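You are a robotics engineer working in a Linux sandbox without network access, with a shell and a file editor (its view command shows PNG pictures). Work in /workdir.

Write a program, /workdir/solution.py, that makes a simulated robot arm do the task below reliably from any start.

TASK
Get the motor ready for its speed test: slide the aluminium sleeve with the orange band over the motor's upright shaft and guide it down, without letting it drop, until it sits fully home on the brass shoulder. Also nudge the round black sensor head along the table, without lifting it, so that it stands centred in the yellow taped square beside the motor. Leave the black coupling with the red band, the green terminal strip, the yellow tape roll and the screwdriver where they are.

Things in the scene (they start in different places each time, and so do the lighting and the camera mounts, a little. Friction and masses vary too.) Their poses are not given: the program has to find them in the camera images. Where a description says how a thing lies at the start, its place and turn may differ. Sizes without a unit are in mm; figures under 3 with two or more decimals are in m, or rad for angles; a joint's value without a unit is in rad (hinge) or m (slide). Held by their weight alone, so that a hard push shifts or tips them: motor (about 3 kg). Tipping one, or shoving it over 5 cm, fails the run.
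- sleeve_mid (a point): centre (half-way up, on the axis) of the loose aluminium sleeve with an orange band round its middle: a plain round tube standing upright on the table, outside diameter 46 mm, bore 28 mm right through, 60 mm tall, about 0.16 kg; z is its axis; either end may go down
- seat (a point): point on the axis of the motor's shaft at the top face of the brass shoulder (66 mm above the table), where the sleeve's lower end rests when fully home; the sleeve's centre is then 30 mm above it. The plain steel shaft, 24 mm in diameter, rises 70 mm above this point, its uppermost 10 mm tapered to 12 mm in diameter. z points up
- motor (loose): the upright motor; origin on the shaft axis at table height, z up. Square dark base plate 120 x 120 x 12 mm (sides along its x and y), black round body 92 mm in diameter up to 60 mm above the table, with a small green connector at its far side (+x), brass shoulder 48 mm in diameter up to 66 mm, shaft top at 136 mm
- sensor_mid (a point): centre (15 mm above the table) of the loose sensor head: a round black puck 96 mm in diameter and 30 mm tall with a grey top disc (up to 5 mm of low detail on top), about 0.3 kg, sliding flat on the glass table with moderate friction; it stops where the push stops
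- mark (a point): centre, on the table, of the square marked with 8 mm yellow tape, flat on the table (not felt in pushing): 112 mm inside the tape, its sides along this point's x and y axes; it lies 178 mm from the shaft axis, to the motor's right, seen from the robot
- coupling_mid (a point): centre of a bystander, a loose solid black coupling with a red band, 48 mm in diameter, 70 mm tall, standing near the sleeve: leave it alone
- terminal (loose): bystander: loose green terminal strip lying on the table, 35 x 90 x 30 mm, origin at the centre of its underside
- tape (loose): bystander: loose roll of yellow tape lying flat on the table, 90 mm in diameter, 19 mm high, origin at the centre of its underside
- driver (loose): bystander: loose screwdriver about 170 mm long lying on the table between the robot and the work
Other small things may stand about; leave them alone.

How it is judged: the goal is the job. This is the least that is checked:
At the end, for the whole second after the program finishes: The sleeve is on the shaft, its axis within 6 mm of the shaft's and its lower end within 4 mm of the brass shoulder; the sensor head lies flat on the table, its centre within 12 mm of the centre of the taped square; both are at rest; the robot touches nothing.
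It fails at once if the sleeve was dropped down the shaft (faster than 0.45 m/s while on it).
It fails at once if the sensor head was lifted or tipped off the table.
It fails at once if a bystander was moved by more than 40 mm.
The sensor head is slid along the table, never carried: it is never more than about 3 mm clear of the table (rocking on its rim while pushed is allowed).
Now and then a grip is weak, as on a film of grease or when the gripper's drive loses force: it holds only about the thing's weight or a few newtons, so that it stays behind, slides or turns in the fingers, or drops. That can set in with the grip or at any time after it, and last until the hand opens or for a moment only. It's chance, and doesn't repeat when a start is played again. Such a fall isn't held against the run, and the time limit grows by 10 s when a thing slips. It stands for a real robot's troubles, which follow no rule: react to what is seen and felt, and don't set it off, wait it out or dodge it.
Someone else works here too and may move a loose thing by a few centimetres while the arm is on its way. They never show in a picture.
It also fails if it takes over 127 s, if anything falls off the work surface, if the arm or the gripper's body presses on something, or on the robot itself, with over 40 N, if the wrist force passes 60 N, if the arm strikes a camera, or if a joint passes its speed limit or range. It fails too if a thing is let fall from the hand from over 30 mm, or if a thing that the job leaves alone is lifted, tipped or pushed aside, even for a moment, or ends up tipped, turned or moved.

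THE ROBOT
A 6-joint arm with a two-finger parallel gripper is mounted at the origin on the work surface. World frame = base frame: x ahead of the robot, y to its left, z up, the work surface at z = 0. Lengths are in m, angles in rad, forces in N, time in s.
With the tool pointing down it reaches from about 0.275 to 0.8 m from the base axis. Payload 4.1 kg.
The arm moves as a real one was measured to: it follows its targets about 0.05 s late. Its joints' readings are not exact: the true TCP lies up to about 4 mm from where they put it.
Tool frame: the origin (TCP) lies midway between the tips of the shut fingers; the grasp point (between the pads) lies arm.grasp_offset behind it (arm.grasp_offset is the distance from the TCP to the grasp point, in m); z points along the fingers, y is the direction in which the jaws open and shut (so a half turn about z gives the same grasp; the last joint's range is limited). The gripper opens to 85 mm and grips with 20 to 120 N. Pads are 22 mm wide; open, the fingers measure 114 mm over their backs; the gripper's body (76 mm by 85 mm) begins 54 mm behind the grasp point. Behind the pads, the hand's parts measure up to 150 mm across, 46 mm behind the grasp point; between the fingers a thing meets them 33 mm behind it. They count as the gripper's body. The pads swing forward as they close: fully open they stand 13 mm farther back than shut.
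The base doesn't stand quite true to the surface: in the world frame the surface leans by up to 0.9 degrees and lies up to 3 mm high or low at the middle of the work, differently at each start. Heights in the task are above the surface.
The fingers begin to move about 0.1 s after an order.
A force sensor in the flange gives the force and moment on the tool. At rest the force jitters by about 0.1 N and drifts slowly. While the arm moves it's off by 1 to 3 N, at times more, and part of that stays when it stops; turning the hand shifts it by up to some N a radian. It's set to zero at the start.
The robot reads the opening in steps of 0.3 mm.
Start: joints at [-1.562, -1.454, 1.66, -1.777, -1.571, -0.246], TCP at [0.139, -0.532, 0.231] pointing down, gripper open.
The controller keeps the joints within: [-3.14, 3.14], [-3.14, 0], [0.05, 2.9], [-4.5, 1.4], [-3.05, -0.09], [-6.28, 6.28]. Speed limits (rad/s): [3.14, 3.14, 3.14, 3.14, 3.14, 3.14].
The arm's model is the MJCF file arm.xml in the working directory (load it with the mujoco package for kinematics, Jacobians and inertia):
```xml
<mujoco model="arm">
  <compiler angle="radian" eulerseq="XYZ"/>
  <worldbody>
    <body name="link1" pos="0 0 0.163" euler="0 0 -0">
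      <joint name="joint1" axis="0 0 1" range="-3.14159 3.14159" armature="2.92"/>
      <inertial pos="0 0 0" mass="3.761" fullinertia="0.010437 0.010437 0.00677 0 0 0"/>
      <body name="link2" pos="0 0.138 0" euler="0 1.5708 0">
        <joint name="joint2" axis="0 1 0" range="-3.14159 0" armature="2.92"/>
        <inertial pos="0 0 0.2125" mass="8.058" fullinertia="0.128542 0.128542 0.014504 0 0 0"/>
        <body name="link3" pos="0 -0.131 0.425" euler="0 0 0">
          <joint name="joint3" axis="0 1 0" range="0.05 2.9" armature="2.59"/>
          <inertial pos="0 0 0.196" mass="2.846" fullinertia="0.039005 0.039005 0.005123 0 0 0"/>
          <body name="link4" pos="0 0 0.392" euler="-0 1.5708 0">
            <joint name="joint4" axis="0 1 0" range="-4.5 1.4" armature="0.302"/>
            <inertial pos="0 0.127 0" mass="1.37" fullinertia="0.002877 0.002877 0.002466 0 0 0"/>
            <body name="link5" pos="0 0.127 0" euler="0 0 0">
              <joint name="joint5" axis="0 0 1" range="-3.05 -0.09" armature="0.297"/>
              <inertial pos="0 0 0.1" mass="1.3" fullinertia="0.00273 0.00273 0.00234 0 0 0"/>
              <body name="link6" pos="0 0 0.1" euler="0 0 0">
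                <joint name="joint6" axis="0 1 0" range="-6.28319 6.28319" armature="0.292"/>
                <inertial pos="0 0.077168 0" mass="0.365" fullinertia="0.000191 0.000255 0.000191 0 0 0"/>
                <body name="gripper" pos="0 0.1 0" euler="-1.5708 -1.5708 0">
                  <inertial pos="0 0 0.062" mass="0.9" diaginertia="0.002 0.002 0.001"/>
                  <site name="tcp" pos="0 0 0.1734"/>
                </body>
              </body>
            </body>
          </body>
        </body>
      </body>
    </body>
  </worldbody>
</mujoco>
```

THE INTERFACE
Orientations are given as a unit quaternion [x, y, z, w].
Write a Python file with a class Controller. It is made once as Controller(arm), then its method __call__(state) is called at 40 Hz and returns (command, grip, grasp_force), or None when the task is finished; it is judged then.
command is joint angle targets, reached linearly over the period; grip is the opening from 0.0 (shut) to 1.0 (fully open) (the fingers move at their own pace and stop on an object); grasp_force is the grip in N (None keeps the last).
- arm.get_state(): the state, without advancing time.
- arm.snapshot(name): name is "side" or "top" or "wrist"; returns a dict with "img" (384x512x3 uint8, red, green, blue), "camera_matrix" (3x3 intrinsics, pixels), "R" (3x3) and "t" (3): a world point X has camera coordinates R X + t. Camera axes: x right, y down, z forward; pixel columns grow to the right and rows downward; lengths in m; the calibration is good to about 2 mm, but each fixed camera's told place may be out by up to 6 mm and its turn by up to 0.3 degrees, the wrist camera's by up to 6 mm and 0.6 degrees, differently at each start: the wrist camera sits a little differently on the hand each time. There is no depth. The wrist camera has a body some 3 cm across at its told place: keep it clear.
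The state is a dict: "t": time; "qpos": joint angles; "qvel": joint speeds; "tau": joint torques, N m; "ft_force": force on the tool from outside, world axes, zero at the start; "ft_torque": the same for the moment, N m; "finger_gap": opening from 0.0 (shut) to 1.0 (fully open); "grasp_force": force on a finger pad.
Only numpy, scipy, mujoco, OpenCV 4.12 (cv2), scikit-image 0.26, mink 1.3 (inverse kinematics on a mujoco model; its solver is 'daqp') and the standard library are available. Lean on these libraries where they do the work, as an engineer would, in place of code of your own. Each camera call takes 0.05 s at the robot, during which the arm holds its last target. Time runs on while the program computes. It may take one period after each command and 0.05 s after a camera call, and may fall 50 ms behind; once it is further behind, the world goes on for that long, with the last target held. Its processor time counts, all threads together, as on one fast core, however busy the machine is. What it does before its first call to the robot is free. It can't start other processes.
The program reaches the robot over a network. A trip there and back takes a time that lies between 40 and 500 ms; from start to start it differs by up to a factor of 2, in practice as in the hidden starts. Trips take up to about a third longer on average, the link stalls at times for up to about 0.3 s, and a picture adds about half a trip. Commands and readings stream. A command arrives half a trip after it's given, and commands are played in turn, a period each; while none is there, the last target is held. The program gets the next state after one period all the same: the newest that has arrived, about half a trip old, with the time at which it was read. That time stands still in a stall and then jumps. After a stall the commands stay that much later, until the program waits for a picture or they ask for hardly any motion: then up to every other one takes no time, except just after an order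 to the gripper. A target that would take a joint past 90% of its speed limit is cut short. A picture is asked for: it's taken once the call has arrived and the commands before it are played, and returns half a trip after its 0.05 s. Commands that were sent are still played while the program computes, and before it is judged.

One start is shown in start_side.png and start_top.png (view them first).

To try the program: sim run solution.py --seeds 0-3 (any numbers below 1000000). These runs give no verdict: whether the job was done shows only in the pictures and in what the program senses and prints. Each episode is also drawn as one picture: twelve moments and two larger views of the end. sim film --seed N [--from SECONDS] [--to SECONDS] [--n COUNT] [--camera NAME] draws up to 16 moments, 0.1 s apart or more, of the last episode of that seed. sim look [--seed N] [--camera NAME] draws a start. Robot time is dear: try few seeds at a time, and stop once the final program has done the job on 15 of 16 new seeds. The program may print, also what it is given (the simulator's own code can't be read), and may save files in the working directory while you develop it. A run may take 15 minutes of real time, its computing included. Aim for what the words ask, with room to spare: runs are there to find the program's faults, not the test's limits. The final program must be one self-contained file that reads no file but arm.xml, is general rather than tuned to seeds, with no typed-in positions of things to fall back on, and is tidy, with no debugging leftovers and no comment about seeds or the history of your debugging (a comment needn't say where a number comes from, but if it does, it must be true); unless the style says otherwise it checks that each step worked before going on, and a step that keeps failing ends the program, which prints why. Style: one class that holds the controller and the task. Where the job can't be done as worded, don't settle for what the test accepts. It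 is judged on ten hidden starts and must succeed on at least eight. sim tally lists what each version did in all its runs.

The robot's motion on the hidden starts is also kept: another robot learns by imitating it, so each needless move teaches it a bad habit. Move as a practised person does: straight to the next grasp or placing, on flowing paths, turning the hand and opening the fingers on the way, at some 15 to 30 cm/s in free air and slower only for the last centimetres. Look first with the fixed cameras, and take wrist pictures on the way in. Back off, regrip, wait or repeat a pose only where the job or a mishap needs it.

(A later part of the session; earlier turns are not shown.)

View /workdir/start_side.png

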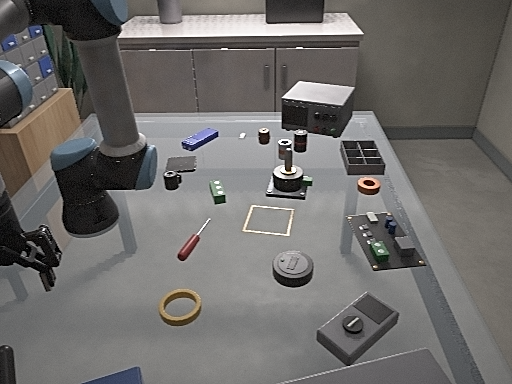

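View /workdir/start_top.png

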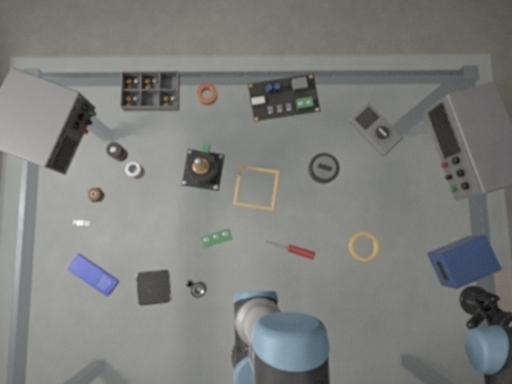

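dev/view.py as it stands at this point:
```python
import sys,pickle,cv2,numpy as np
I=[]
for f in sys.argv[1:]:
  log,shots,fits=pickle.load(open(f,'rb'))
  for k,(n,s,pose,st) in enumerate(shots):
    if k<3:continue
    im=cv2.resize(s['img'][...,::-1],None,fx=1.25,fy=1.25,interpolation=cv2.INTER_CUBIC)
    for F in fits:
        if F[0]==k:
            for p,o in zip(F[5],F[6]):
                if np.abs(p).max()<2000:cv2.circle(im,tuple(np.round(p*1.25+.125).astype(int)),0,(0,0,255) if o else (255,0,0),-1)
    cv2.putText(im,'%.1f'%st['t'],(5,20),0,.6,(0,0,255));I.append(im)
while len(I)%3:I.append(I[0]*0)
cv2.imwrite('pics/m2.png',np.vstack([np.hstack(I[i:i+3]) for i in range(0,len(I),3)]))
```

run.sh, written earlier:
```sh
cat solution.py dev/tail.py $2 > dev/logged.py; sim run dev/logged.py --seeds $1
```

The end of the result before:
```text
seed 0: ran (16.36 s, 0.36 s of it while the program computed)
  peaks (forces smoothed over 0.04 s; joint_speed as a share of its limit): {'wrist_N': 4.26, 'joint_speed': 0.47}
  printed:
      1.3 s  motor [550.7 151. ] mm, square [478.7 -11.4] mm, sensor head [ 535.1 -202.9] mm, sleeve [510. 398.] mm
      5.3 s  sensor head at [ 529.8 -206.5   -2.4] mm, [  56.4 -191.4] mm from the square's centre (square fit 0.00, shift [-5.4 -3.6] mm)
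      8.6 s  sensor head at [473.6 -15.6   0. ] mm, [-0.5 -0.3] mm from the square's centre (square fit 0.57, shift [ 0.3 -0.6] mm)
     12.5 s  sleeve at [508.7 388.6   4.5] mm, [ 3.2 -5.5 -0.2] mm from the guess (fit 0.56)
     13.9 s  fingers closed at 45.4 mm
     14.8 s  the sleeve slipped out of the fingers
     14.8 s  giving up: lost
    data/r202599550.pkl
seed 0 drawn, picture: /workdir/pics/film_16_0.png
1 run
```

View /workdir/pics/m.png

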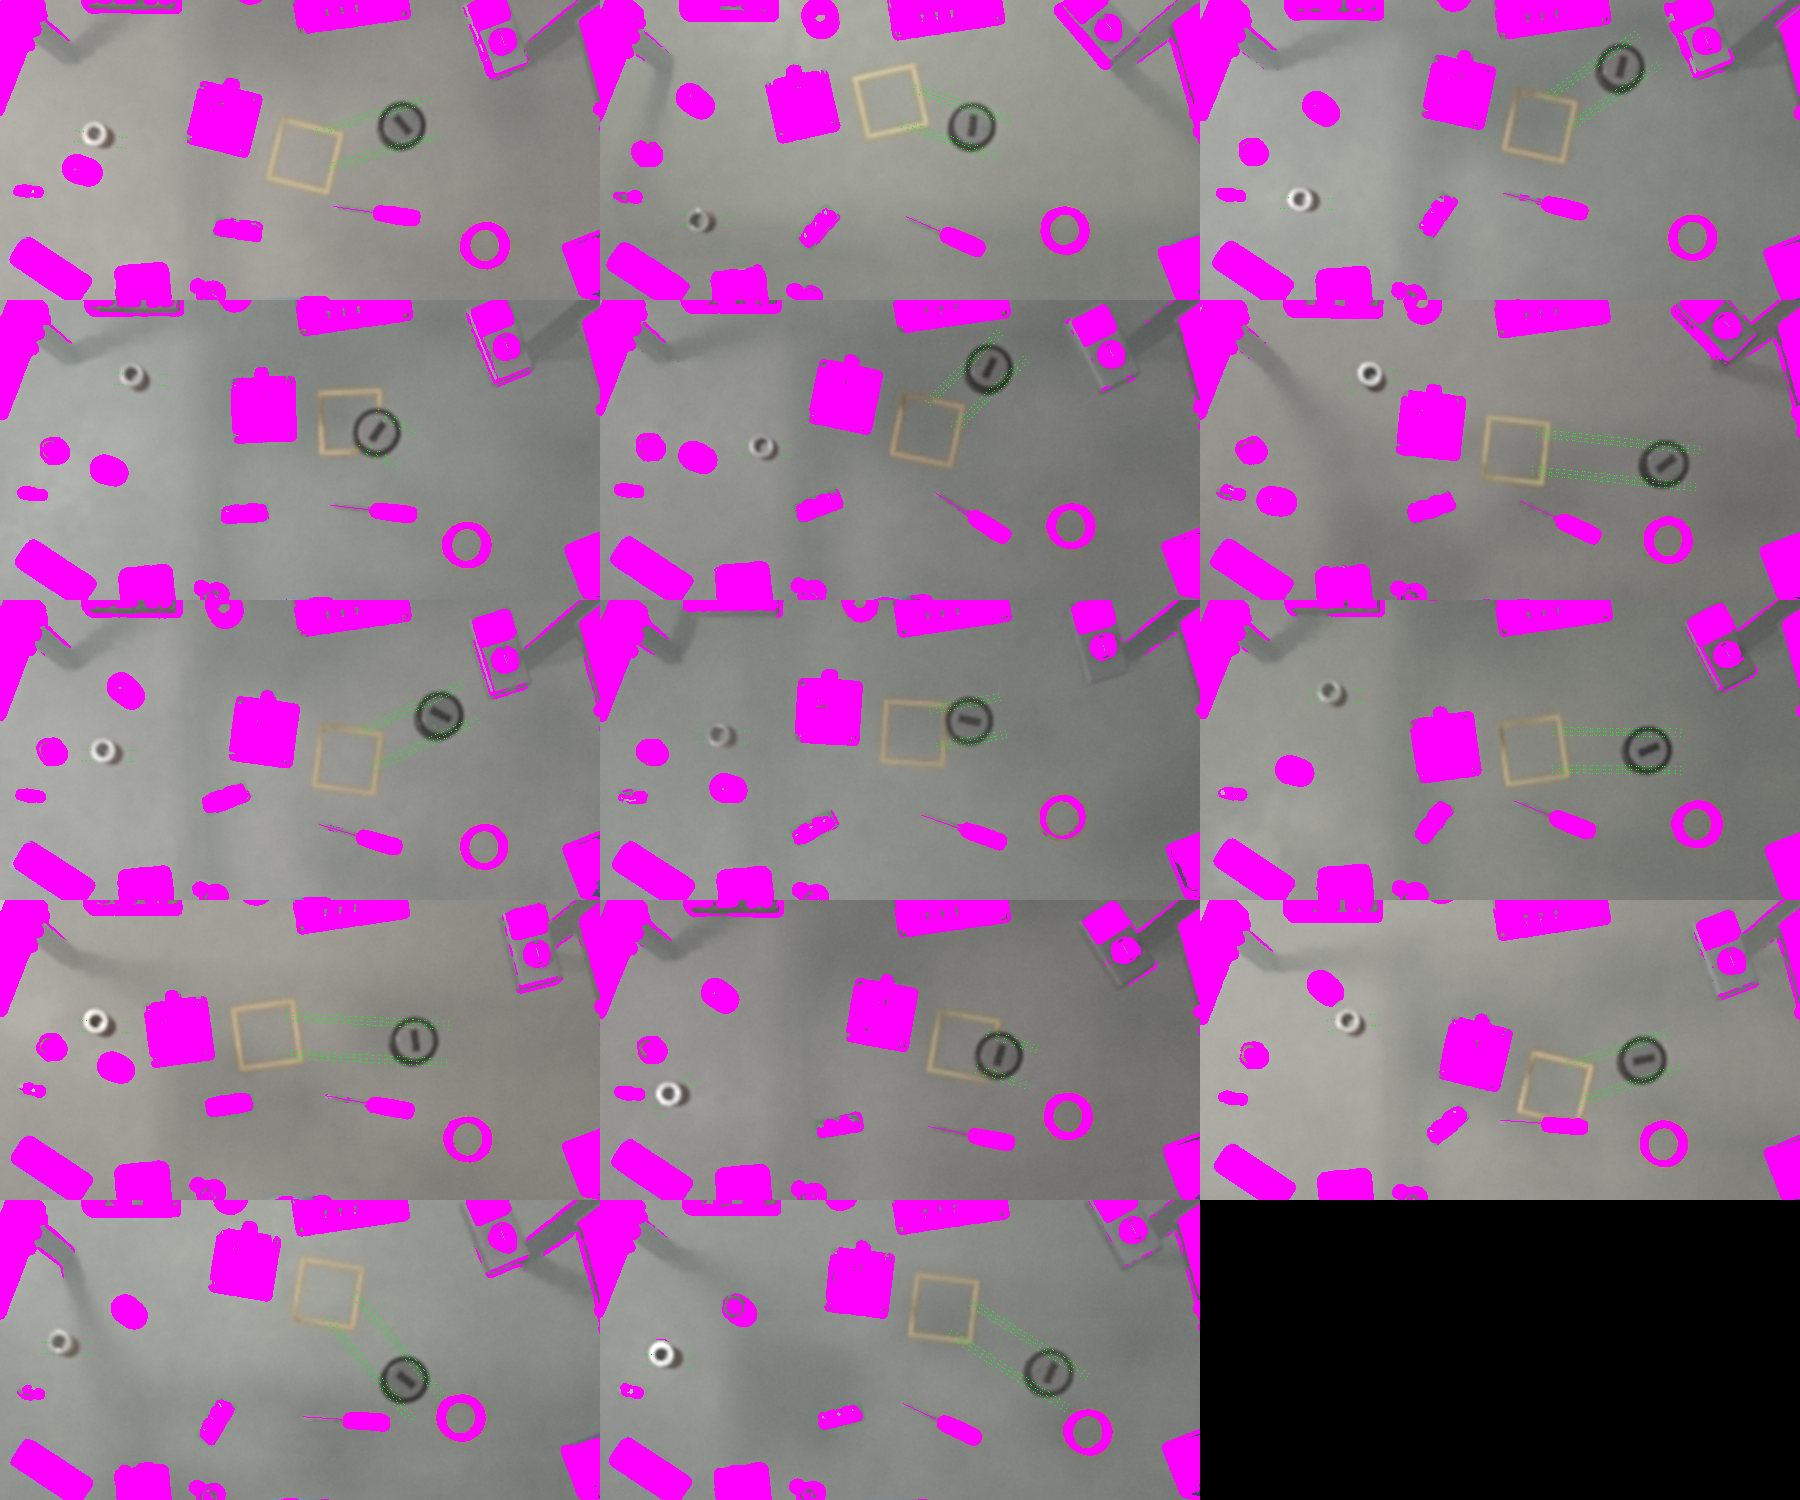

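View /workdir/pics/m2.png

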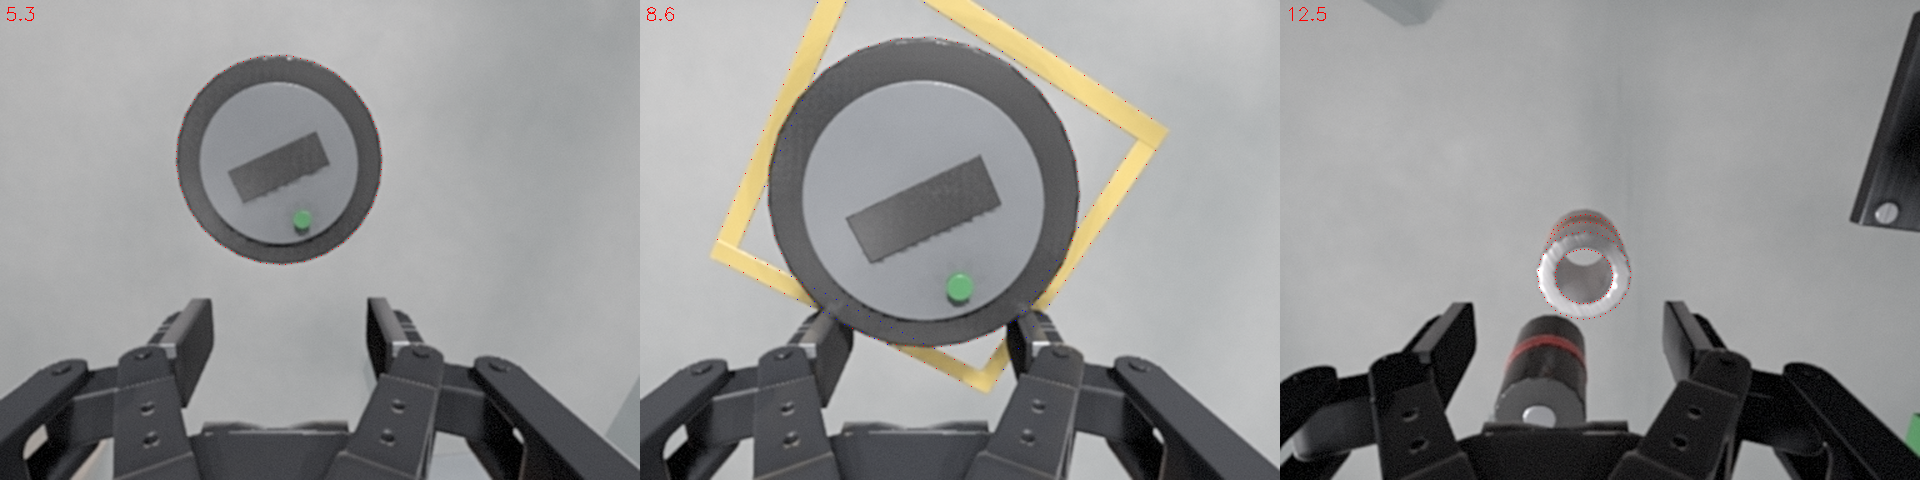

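```bash
cd /workdir; python - <<'E'
import pickle,numpy as np
np.set_printoptions(precision=3,suppress=True,linewidth=170)
log,sh,f=pickle.load(open('data/r202599550.pkl','rb'));print(log[-75::2])
E
sh dev/run.sh 0-2
```

```text
[[12.908  0.509  0.389  0.064 -0.106  0.     0.072  0.506  0.394  0.097 -5.417 -2.077  0.412 71.986  0.   ]
 [12.95   0.509  0.389  0.057 -0.106  0.     0.072  0.506  0.394  0.096 -5.514 -2.1    0.835 71.986  0.   ]
 [13.     0.509  0.389  0.05  -0.106  0.     0.072  0.506  0.393  0.094 -5.191 -2.05   1.008 71.986  0.   ]
 [13.05   0.509  0.389  0.043 -0.106  0.     0.072  0.507  0.391  0.091 -5.197 -2.142  1.425 71.986  0.   ]
 [13.1    0.509  0.389  0.038 -0.106  0.     0.072  0.508  0.39   0.087 -4.88  -1.794  0.485 71.986  0.   ]
 [13.158  0.509  0.389  0.034 -0.106  0.     0.072  0.509  0.389  0.079 -4.743 -2.388  0.753 71.986  0.   ]
 [13.208  0.509  0.389  0.033 -0.106  0.     0.072  0.509  0.389  0.072 -4.844 -2.679  0.152 71.986  0.   ]
 [13.25   0.509  0.389  0.032 -0.106  0.     0.072  0.509  0.389  0.066 -5.28  -2.066 -0.052 71.986  0.   ]
 [13.308  0.509  0.389  0.032 -0.106  0.     0.072  0.509  0.389  0.058 -5.164 -2.172 -0.116 71.986  0.   ]
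 [13.358  0.509  0.389  0.032 -0.106  0.     0.     0.509  0.389  0.051 -4.785 -2.175 -0.116 71.986  0.   ]
 [13.392  0.509  0.389  0.032 -0.106  0.     0.     0.509  0.389  0.046 -4.761 -2.23  -0.113 71.986  0.   ]
 [13.442  0.509  0.389  0.032 -0.106  0.     0.     0.509  0.388  0.04  -5.701 -1.463 -0.392 71.986  0.   ]
 [13.492  0.509  0.389  0.032 -0.106  0.     0.     0.509  0.388  0.036 -5.762 -1.841 -0.808 71.986  0.   ]
 [13.55   0.509  0.389  0.032 -0.106  0.     0.     0.509  0.388  0.033 -5.213 -1.857 -0.778 71.986  0.   ]
 [13.6    0.509  0.389  0.032 -0.106  0.     0.     0.509  0.388  0.032 -5.189 -2.38  -0.346 71.986  0.   ]
 [13.658  0.509  0.389  0.032 -0.106  0.     0.     0.509  0.389  0.032 -4.857 -2.583 -0.01  71.986  0.   ]
 [13.683  0.509  0.389  0.032 -0.106  0.     0.     0.509  0.389  0.032 -4.86  -2.24   0.071 71.986  0.   ]
 [13.742  0.509  0.389  0.032 -0.106  0.     0.     0.509  0.389  0.032 -4.784 -2.434  0.036 71.439  0.   ]
 [13.783  0.509  0.389  0.032 -0.106  0.     0.     0.509  0.389  0.032 -4.912 -2.119  0.006 66.238  0.   ]
 [13.85   0.509  0.389  0.032 -0.106  0.     0.     0.509  0.389  0.032 -4.907 -2.349 -0.038 56.658  0.   ]
 [13.908  0.509  0.389  0.032 -0.106  0.     0.     0.509  0.389  0.032 -4.938 -2.33   0.216 47.9    0.   ]
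 [13.95   0.509  0.389  0.032 -0.106  0.     0.     0.509  0.389  0.032 -5.011 -1.761  0.292 45.436 20.898]
 [14.008  0.509  0.389  0.033 -0.107  0.     0.     0.509  0.389  0.032 -5.167 -2.091  1.53  45.436 21.021]
 [14.05   0.509  0.389  0.036 -0.108  0.     0.     0.509  0.389  0.032 -5.243 -2.063  1.489 45.436 21.021]
 [14.1    0.509  0.389  0.04  -0.111  0.     0.     0.509  0.389  0.032 -5.168 -2.085  1.766 45.436 21.022]
 [14.158  0.509  0.389  0.046 -0.114  0.     0.     0.509  0.389  0.032 -5.153 -2.312  1.057 44.341 21.   ]
 [14.192  0.509  0.389  0.054 -0.119  0.     0.     0.509  0.389  0.032 -5.135 -2.266  0.28  44.615  8.936]
 [14.258  0.509  0.389  0.064 -0.124  0.     0.     0.509  0.389  0.032 -5.27  -2.159  0.208 44.615  4.483]
 [14.3    0.509  0.389  0.075 -0.131  0.     0.     0.509  0.389  0.032 -5.163 -1.994 -0.632 44.615  4.311]
 [14.333  0.509  0.389  0.088 -0.138  0.     0.     0.509  0.389  0.032 -5.174 -2.108 -0.894 44.615  4.228]
 [14.392  0.509  0.389  0.101 -0.146  0.     0.     0.509  0.388  0.034 -5.19  -2.291 -1.324 44.615  4.028]
 [14.458  0.509  0.388  0.115 -0.154  0.     0.     0.508  0.388  0.038 -5.1   -2.266 -1.735 44.615  3.491]
 [14.492  0.509  0.388  0.129 -0.162  0.     0.     0.508  0.388  0.042 -5.089 -1.746 -1.333 44.615  3.122]
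 [14.542  0.509  0.385  0.143 -0.172  0.     0.     0.508  0.388  0.048 -5.318 -2.394 -1.669 44.615  2.501]
 [14.592  0.51   0.381  0.156 -0.183  0.     0.     0.508  0.388  0.057 -4.975 -2.02  -1.815 44.615  2.972]
 [14.658  0.511  0.376  0.166 -0.194  0.     0.     0.508  0.388  0.071 -5.631 -2.219 -1.224 40.783  0.   ]
 [14.7    0.511  0.372  0.171 -0.2    0.     0.     0.509  0.388  0.081 -5.038 -2.088 -1.208 34.214  0.   ]
 [14.75   0.511  0.372  0.172 -0.201  0.     0.     0.509  0.388  0.094 -5.224 -2.318 -0.564 26.276  0.   ]]
seed 0: ran (22.17 s, 0.29 s of it while the program computed)
  peaks (forces smoothed over 0.04 s; joint_speed as a share of its limit): {'wrist_N': 22.26, 'joint_speed': 0.47}
  printed:
      1.3 s  motor [550.7 151. ] mm, square [478.7 -11.4] mm, sensor head [ 535.1 -202.9] mm, sleeve [510. 398.] mm
      5.3 s  sensor head at [ 529.8 -206.5   -2.4] mm, [  56.4 -191.4] mm from the square's centre (square fit 0.00, shift [-5.4 -3.6] mm)
      8.6 s  sensor head at [473.6 -15.6   0. ] mm, [-0.5 -0.3] mm from the square's centre (square fit 0.57, shift [ 0.3 -0.6] mm)
     12.5 s  sleeve at [508.7 388.5   4.3] mm, [ 3.2 -5.6 -0.4] mm from the guess (fit 0.55)
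     13.9 s  fingers closed at 45.4 mm
     16.3 s  sleeve in hand at [-1.5  0.1 27.1] mm, tilt 1.5 deg (fit 0.55)
     16.3 s  motor at [547.2 149.2  -1.7] mm, [ 1.   2.1 -4.2] mm from the guess (fit 0.70)
     17.7 s  resistance [-2.3 -1.6 -1.6] N at 38.7 mm above the seat
     19.0 s  shoulder felt at 2.3 mm from the expected height
     20.7 s  sensor head at [473.3 -17.8  -6.7] mm, [-4.2 -3.8] mm from the square's centre (square fit 0.76, shift [-0.3 -2.1] mm)
     20.7 s  sleeve seen [ 1.2 -0.2  4.5] mm from the seat (fit 0.68)
     20.7 s  done: sleeve seated, sensor head centred
    data/r202962421.pkl
seed 1: ran (23.01 s, 0.36 s of it while the program computed)
  peaks (forces smoothed over 0.04 s; joint_speed as a share of its limit): {'wrist_N': 13.08, 'joint_speed': 0.31}
  printed:
      1.5 s  motor [578.4 193.9] mm, square [588.1  17.5] mm, sensor head [ 533.4 -143.5] mm, sleeve [350. 388.] mm
      5.4 s  sensor head at [ 537.8 -156.    -3.5] mm, [ -54.8 -161. ] mm from the square's centre (square fit 0.00, shift [  4.5 -12.5] mm)
      8.5 s  sensor head at [592.2   4.6  -3.1] mm, [-1.1 -1.2] mm from the square's centre (square fit 0.59, shift [-0.4 -0.4] mm)
     12.2 s  sleeve at [350.8 379.5  -6.7] mm, [-4.3  3.2 -6.4] mm from the guess (fit 0.54)
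     13.7 s  fingers closed at 44.3 mm
     16.5 s  sleeve in hand at [-0.3 -0.6 23.4] mm, tilt 1.3 deg (fit 0.54)
     16.5 s  motor at [585.8 183.7  -4.1] mm, [ 2.2  1.5 -3.2] mm from the guess (fit 0.73)
     19.7 s  shoulder felt at -2.0 mm from the expected height
     21.5 s  sensor head at [593.6   1.8  -6.9] mm, [-2.7 -4.7] mm from the square's centre (square fit 0.71, shift [ 1.4 -2.8] mm)
     21.5 s  sleeve seen [ 1.3 -0.1 -2.3] mm from the seat (fit 0.57)
     21.5 s  done: sleeve seated, sensor head centred
    data/r202971934.pkl
seed 2: ran (24.19 s, 0.39 s of it while the program computed)
  peaks (forces smoothed over 0.04 s; joint_speed as a share of its limit): {'wrist_N': 41.71, 'joint_speed': 0.45}; upsets: ['sleeve was moved 19 mm at 12.9 s']
  printed:
      2.0 s  motor [595.6 108.9] mm, square [530.6 -56.8] mm, sensor head [ 647.8 -176.6] mm, sleeve [488. 268.] mm
      6.8 s  sensor head at [ 640.6 -180.3   -5.1] mm, [ 117.3 -119.8] mm from the square's centre (square fit 0.00, shift [-7.2 -3.7] mm)
     10.1 s  sensor head at [523.8 -61.1  -3.2] mm, [-0.4 -1. ] mm from the square's centre (square fit 0.59, shift [ 0.4 -0.7] mm)
     13.9 s  sleeve at [501.  252.3  -1.9] mm, [ 19.3 -12.3  -2.4] mm from the guess (fit 0.66)
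     15.6 s  fingers closed at 45.4 mm
     18.4 s  sleeve in hand at [-0.4 -0.2 24.8] mm, tilt 0.6 deg (fit 0.65)
     18.4 s  motor at [589.7 104.1  -5.9] mm, [ 0.5 -1.5 -4.5] mm from the guess (fit 0.72)
     20.5 s  shoulder felt at 1.4 mm from the expected height
     22.6 s  sensor head at [524.2 -65.3  -6.3] mm, [-3.4 -3.5] mm from the square's centre (square fit 0.76, shift [ 0.5 -4.1] mm)
     22.6 s  sleeve seen [ 1.6 -0.6  4.5] mm from the seat (fit 0.68)
     22.6 s  done: sleeve seated, sensor head centred
    data/r202957412.pkl
seed 0 drawn, picture: /workdir/pics/film_19_0.png
seed 1 drawn, picture: /workdir/pics/film_19_1.png
seed 2 drawn, picture: /workdir/pics/film_19_2.png
3 run
```

```bash
cd /workdir; F="data/r202962421.pkl data/r202971934.pkl data/r202957412.pkl"; python dev/view.py $F; python - $F <<'E'
import pickle,numpy as np,sys,cv2
np.set_printoptions(precision=1,suppress=True,linewidth=170)
I=[]
for f in sys.argv[1:]:
    log,sh,fits=pickle.load(open(f,'rb'))
    for F in fits[4:]:print(F[0],F[1],F[3]*1e3,round(F[4],2))
    t0=sh[6][3]['t'];L=log[log[:,0]>t0].copy();L[:,1:4]*=1e3;L[:,6:10]*=1e3
    print(L[20:-40:3][:,[0,3,6,9,10,11,12,13,14]])
    I.append(np.vstack([sh[5][1]['img'][140:280,150:330],sh[6][1]['img'][130:340,150:330]]))
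cv2.imwrite('pics/m.png',cv2.resize(np.hstack(I)[...,::-1],None,fx=3.4,fy=3.4,interpolation=cv2.INTER_CUBIC))
E
```

View /workdir/pics/m.png

View /workdir/pics/film_19_2.png

```text
3 puck_outline [ 529.8 -206.5   -2.4    0.     0.     0. ] 1.0
3 mark_outline [ 460.7  -29.4   -2.1    0.     0.  -247.1] 0.0
4 puck_outline [473.6 -15.6   0.    0.    0.    0. ] 0.88
4 mark_outline [ 474.2  -15.3    3.1    0.     0.  -236.6] 0.57
5 sleeve_outline [508.7 388.5   4.3   0.    0.    0. ] 0.55
6 sleeve_outline [ 544.8  147.5  168.6    0.    26.  -417.4] 0.55
6 motor_outline [ 547.2  149.2   -1.7    0.     0.  -235.8] 0.7
7 puck_outline [473.3 -17.8  -6.7   0.    0.    0. ] 1.0
7 mark_outline [ 477.5  -14.     1.5    0.     0.  -236.1] 0.76
7 sleeve_outline [548.4 149.1  68.9   0.    0.    0. ] 0.68
[[ 16.8 158.7   0.  193.3  -4.2  -1.2  -0.9  45.4  20.8]
 [ 16.9 155.7   0.  187.9  -3.8  -1.4  -0.1  45.4  20.8]
 [ 16.9 152.7   0.  177.9  -4.3  -1.4  -1.4  45.4  20.8]
 [ 17.  149.5   0.  170.8  -4.2  -1.4  -1.6  45.4  20.8]
 [ 17.1 145.    0.  163.8  -4.1  -1.1  -1.3  45.4  20.8]
 [ 17.2 139.2   0.  160.   -4.3  -0.9  -1.2  45.4  20.8]
 [ 17.2 133.2   0.  157.5  -4.6  -1.5  -0.5  45.4  20.8]
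 [ 17.3 130.2   0.  154.2  -8.3  -3.9  -0.8  45.4  20.8]
 [ 17.4 130.2   0.  151.8  -7.4  -4.2  -0.6  45.4  20.8]
 [ 17.5 130.2   0.  147.5  -8.3  -4.1  -0.2  45.4  20.9]
 [ 17.5 130.2   0.  143.   -8.4  -3.9  -0.2  45.4  20.9]
 [ 17.6 130.2   0.  136.3  -7.9  -3.5  -0.9  45.4  20.9]
 [ 17.7 130.2   0.  131.7  -7.6  -2.8  -1.6  45.4  20.9]
 [ 17.8 129.6   0.  129.6  -7.   -2.5  -1.2  45.4  20.9]
 [ 17.9 127.8   0.  129.7  -7.3  -2.5  -2.2  45.4  20.8]
 [ 17.9 125.1   0.  129.8  -7.2  -2.6  -1.9  45.4  20.8]
 [ 18.  122.1   0.  129.8  -7.   -2.6  -1.8  45.4  20.8]
 [ 18.1 119.1   0.  129.8  -7.5  -2.5  -0.8  45.4  20.9]
 [ 18.1 116.1   0.  129.   -7.7  -3.6  -0.   45.4  20.9]
 [ 18.2 113.1   0.  127.3  -8.   -4.1  -0.2  45.4  20.9]
 [ 18.3 110.1   0.  124.2  -6.5  -3.7  -0.2  45.4  20.9]
 [ 18.4 107.1   0.  121.2  -7.   -3.    0.1  45.4  20.9]
 [ 18.4 104.1   0.  118.8  -7.3  -3.3  -0.1  45.4  20.9]
 [ 18.5 101.1   0.  115.8  -7.   -3.   -0.3  45.4  20.9]
 [ 18.6  98.1   0.  112.5  -7.   -2.8  -0.2  45.4  20.9]
 [ 18.7  95.8   0.  109.1  -6.5  -2.7  -0.6  45.4  20.9]
 [ 18.7  94.6   0.  106.8  -6.7  -2.6  -0.6  45.4  20.9]
 [ 18.8  94.4   0.  103.7  -6.6  -2.1  -0.5  45.4  20.9]
 [ 18.9  94.2   0.  100.5  -6.   -2.9  -0.8  45.4  20.9]
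 [ 19.   93.9   0.   97.6  -6.5  -2.8  -1.1  45.4  20.9]
 [ 19.   93.8  72.   96.   -5.6  -3.2   2.8  45.4  21.4]
 [ 19.1  93.8  72.   95.3  -9.4  -6.2  17.2  45.4  22. ]
 [ 19.2  93.8  72.   95.3  -9.6  -5.8  16.6  45.4  21.8]]
3 puck_outline [ 537.8 -156.    -3.5    0.     0.     0. ] 1.0
3 mark_outline [570.1  -0.5  -3.1   0.    0.  224.2] 0.0
4 puck_outline [592.2   4.6  -3.1   0.    0.    0. ] 0.81
4 mark_outline [593.3   5.8  -0.3   0.    0.  230.9] 0.59
5 sleeve_outline [350.8 379.5  -6.7   0.    0.    0. ] 0.54
6 sleeve_outline [583.1 182.7 168.8   0.   22.8  55.2] 0.54
6 motor_outline [585.8 183.7  -4.1   0.    0.  232.9] 0.73
7 puck_outline [593.6   1.8  -6.9   0.    0.    0. ] 0.91
7 mark_outline [596.2   6.5   0.4   0.    0.  233.7] 0.71
7 sleeve_outline [587.1 183.6  59.7   0.    0.    0. ] 0.57
[[ 17.  153.2   0.  189.8   0.6   3.9   0.1  44.3  20.7]
 [ 17.1 150.2   0.  184.3   0.8   4.   -0.4  44.3  20.7]
 [ 17.1 147.2   0.  175.3   0.7   4.7  -0.7  44.3  20.7]
 [ 17.2 144.2   0.  165.9   0.4   4.7  -2.6  44.3  20.7]
 [ 17.3 140.1   0.  160.    0.8   3.9  -1.7  44.3  20.7]
 [ 17.4 134.5   0.  155.2   1.4   3.9  -1.9  44.3  20.7]
 [ 17.4 128.5   0.  152.3   0.9   4.1  -1.1  44.3  20.7]
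 [ 17.5 122.5   0.  149.4   1.1   4.   -1.7  44.3  20.7]
 [ 17.6 116.5   0.  146.8   0.9   4.3  -1.3  44.3  20.7]
 [ 17.6 110.5   0.  144.7   0.7   4.4  -1.   44.3  20.7]
 [ 17.7 104.5   0.  138.9   1.4   4.6  -0.6  44.3  20.7]
 [ 17.8  98.5   0.  134.4   1.3   4.3  -1.   44.3  20.7]
 [ 17.9  92.8   0.  127.7   1.3   3.9  -1.1  44.3  20.7]
 [ 18.   89.3   0.  121.    1.    4.4  -1.8  44.3  20.7]
 [ 18.   88.4   0.  115.    1.1   4.6  -1.1  44.3  20.7]
 [ 18.1  88.2   0.  109.    1.6   4.2  -1.   44.3  20.7]
 [ 18.2  87.9   0.  103.    1.2   4.3  -0.9  44.3  20.7]
 [ 18.2  87.7   0.   99.    1.    4.2  -0.9  44.3  20.7]
 [ 18.3  87.5   0.   91.6   1.3   4.2  -1.9  44.3  20.7]
 [ 18.4  87.3   0.   88.6   1.2   3.9  -1.8  44.3  20.7]
 [ 18.5  87.    0.   87.9   0.8   4.1  -1.3  44.3  20.7]
 [ 18.6  86.8   0.   87.9   0.8   4.3  -1.1  44.3  20.7]
 [ 18.6  86.6   0.   87.7   1.1   4.4  -1.2  44.3  20.7]
 [ 18.7  86.4   0.   87.5   1.1   4.1  -1.2  44.3  20.7]
 [ 18.8  86.1   0.   87.3   0.8   4.1  -1.3  44.3  20.7]
 [ 18.9  85.9   0.   87.    1.    3.9  -1.1  44.3  20.7]
 [ 18.9  85.7   0.   86.8   1.    3.9  -0.9  44.3  20.7]
 [ 19.   85.5   0.   86.6   1.1   3.7  -1.   44.3  20.7]
 [ 19.1  85.2   0.   86.4   1.1   3.9  -1.3  44.3  20.7]
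 [ 19.1  85.    0.   86.2   1.1   3.7  -1.3  44.3  20.7]
 [ 19.2  84.8   0.   85.9   1.1   3.8  -1.2  44.3  20.7]
 [ 19.3  84.6   0.   85.7   1.1   3.8  -1.3  44.3  20.7]
 [ 19.4  84.3   0.   85.5   1.2   3.7  -1.2  44.3  20.7]
 [ 19.5  84.1   0.   85.2   1.1   3.7  -1.1  44.3  20.7]
 [ 19.5  83.9   0.   85.    1.2   3.5  -1.4  44.3  20.7]
 [ 19.6  83.7   0.   84.8   1.    4.   -1.2  44.3  20.7]
 [ 19.7  83.4   0.   84.6   0.4   3.8   0.8  44.3  20.9]
 [ 19.8  83.4  72.   84.6   0.1   3.9   3.   44.3  21.1]
 [ 19.8  83.4  72.   84.5  -0.4   3.8   4.8  44.3  21.3]
 [ 19.9  83.4  72.   84.4  -0.9   3.5   7.1  44.3  21.5]]
3 puck_outline [ 640.6 -180.3   -5.1    0.     0.     0. ] 0.99
3 mark_outline [ 512.6  -74.8   -4.6    0.     0.  -202.5] 0.0
4 puck_outline [523.8 -61.1  -3.2   0.    0.    0. ] 0.84
4 mark_outline [ 524.2  -60.2   -0.3    0.     0.  -195.4] 0.59
5 sleeve_outline [501.  252.3  -1.9   0.    0.    0. ] 0.66
6 sleeve_outline [ 588.9  105.8  167.     0.    10.  -374. ] 0.65
6 motor_outline [ 589.7  104.1   -5.9    0.     0.  -196.4] 0.72
7 puck_outline [524.2 -65.3  -6.3   0.    0.    0. ] 0.97
7 mark_outline [ 527.6  -61.8    1.2    0.     0.  -195.2] 0.76
7 sleeve_outline [591.4 103.5  64.6   0.    0.    0. ] 0.68
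[[ 18.9 152.7   0.  191.7  -0.    1.3  -1.2  45.4  20.8]
 [ 19.  149.7   0.  191.    0.1   1.6  -1.6  45.4  20.8]
 [ 19.  146.7   0.  191.    0.1   1.6  -1.6  45.4  20.8]
 [ 19.  143.7   0.  191.    0.1   1.6  -1.6  45.4  20.8]
 [ 19.2 139.6   0.  171.3  -0.2   1.   -1.1  45.4  20.8]
 [ 19.3 133.9   0.  163.4   0.2   0.3  -4.8  45.4  20.8]
 [ 19.4 127.9   0.  161.7   0.2   1.   -1.8  45.4  20.8]
 [ 19.4 121.9   0.  161.2   0.3   1.    0.1  45.4  20.8]
 [ 19.5 115.9   0.  156.7   0.2   0.9  -2.2  45.4  20.9]
 [ 19.6 109.9   0.  152.8  -0.5   1.   -1.5  45.4  20.8]
 [ 19.6 103.9   0.  150.2   0.2   0.9  -1.6  45.4  20.8]
 [ 19.7  97.9   0.  147.2   0.    0.4  -1.3  45.4  20.8]
 [ 19.8  92.2   0.  145.2   0.4   0.9  -1.2  45.4  20.8]
 [ 19.9  88.8   0.  140.   -0.5   1.2  -0.8  45.4  20.8]
 [ 19.9  87.9   0.  135.2   0.5   1.1  -1.8  45.4  20.8]
 [ 20.   87.8   0.  129.8  -0.3   0.6  -1.1  45.4  20.8]
 [ 20.1  87.5   0.  123.7  -0.2   1.2  -1.3  45.4  20.8]
 [ 20.2  87.3   0.  116.4  -0.2   1.4  -1.4  45.4  20.8]
 [ 20.2  87.1   0.  111.7   0.2   1.   -1.7  45.4  20.8]
 [ 20.3  86.9   0.  105.    0.3   0.5  -1.2  45.4  20.8]
 [ 20.4  86.6   0.   99.    0.5   1.1  -1.4  45.4  20.8]
 [ 20.5  86.4   0.   92.7   0.2   1.5  -1.9  45.4  20.8]
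 [ 20.6  86.3  72.   89.9  -3.7  -0.7  26.   45.4  22.7]
 [ 20.6  86.3  72.   89.8  -5.6  -0.9  26.9  45.4  22.8]
 [ 20.7  86.3  72.   89.8  -7.3  -0.9  28.4  45.4  22.9]]
```

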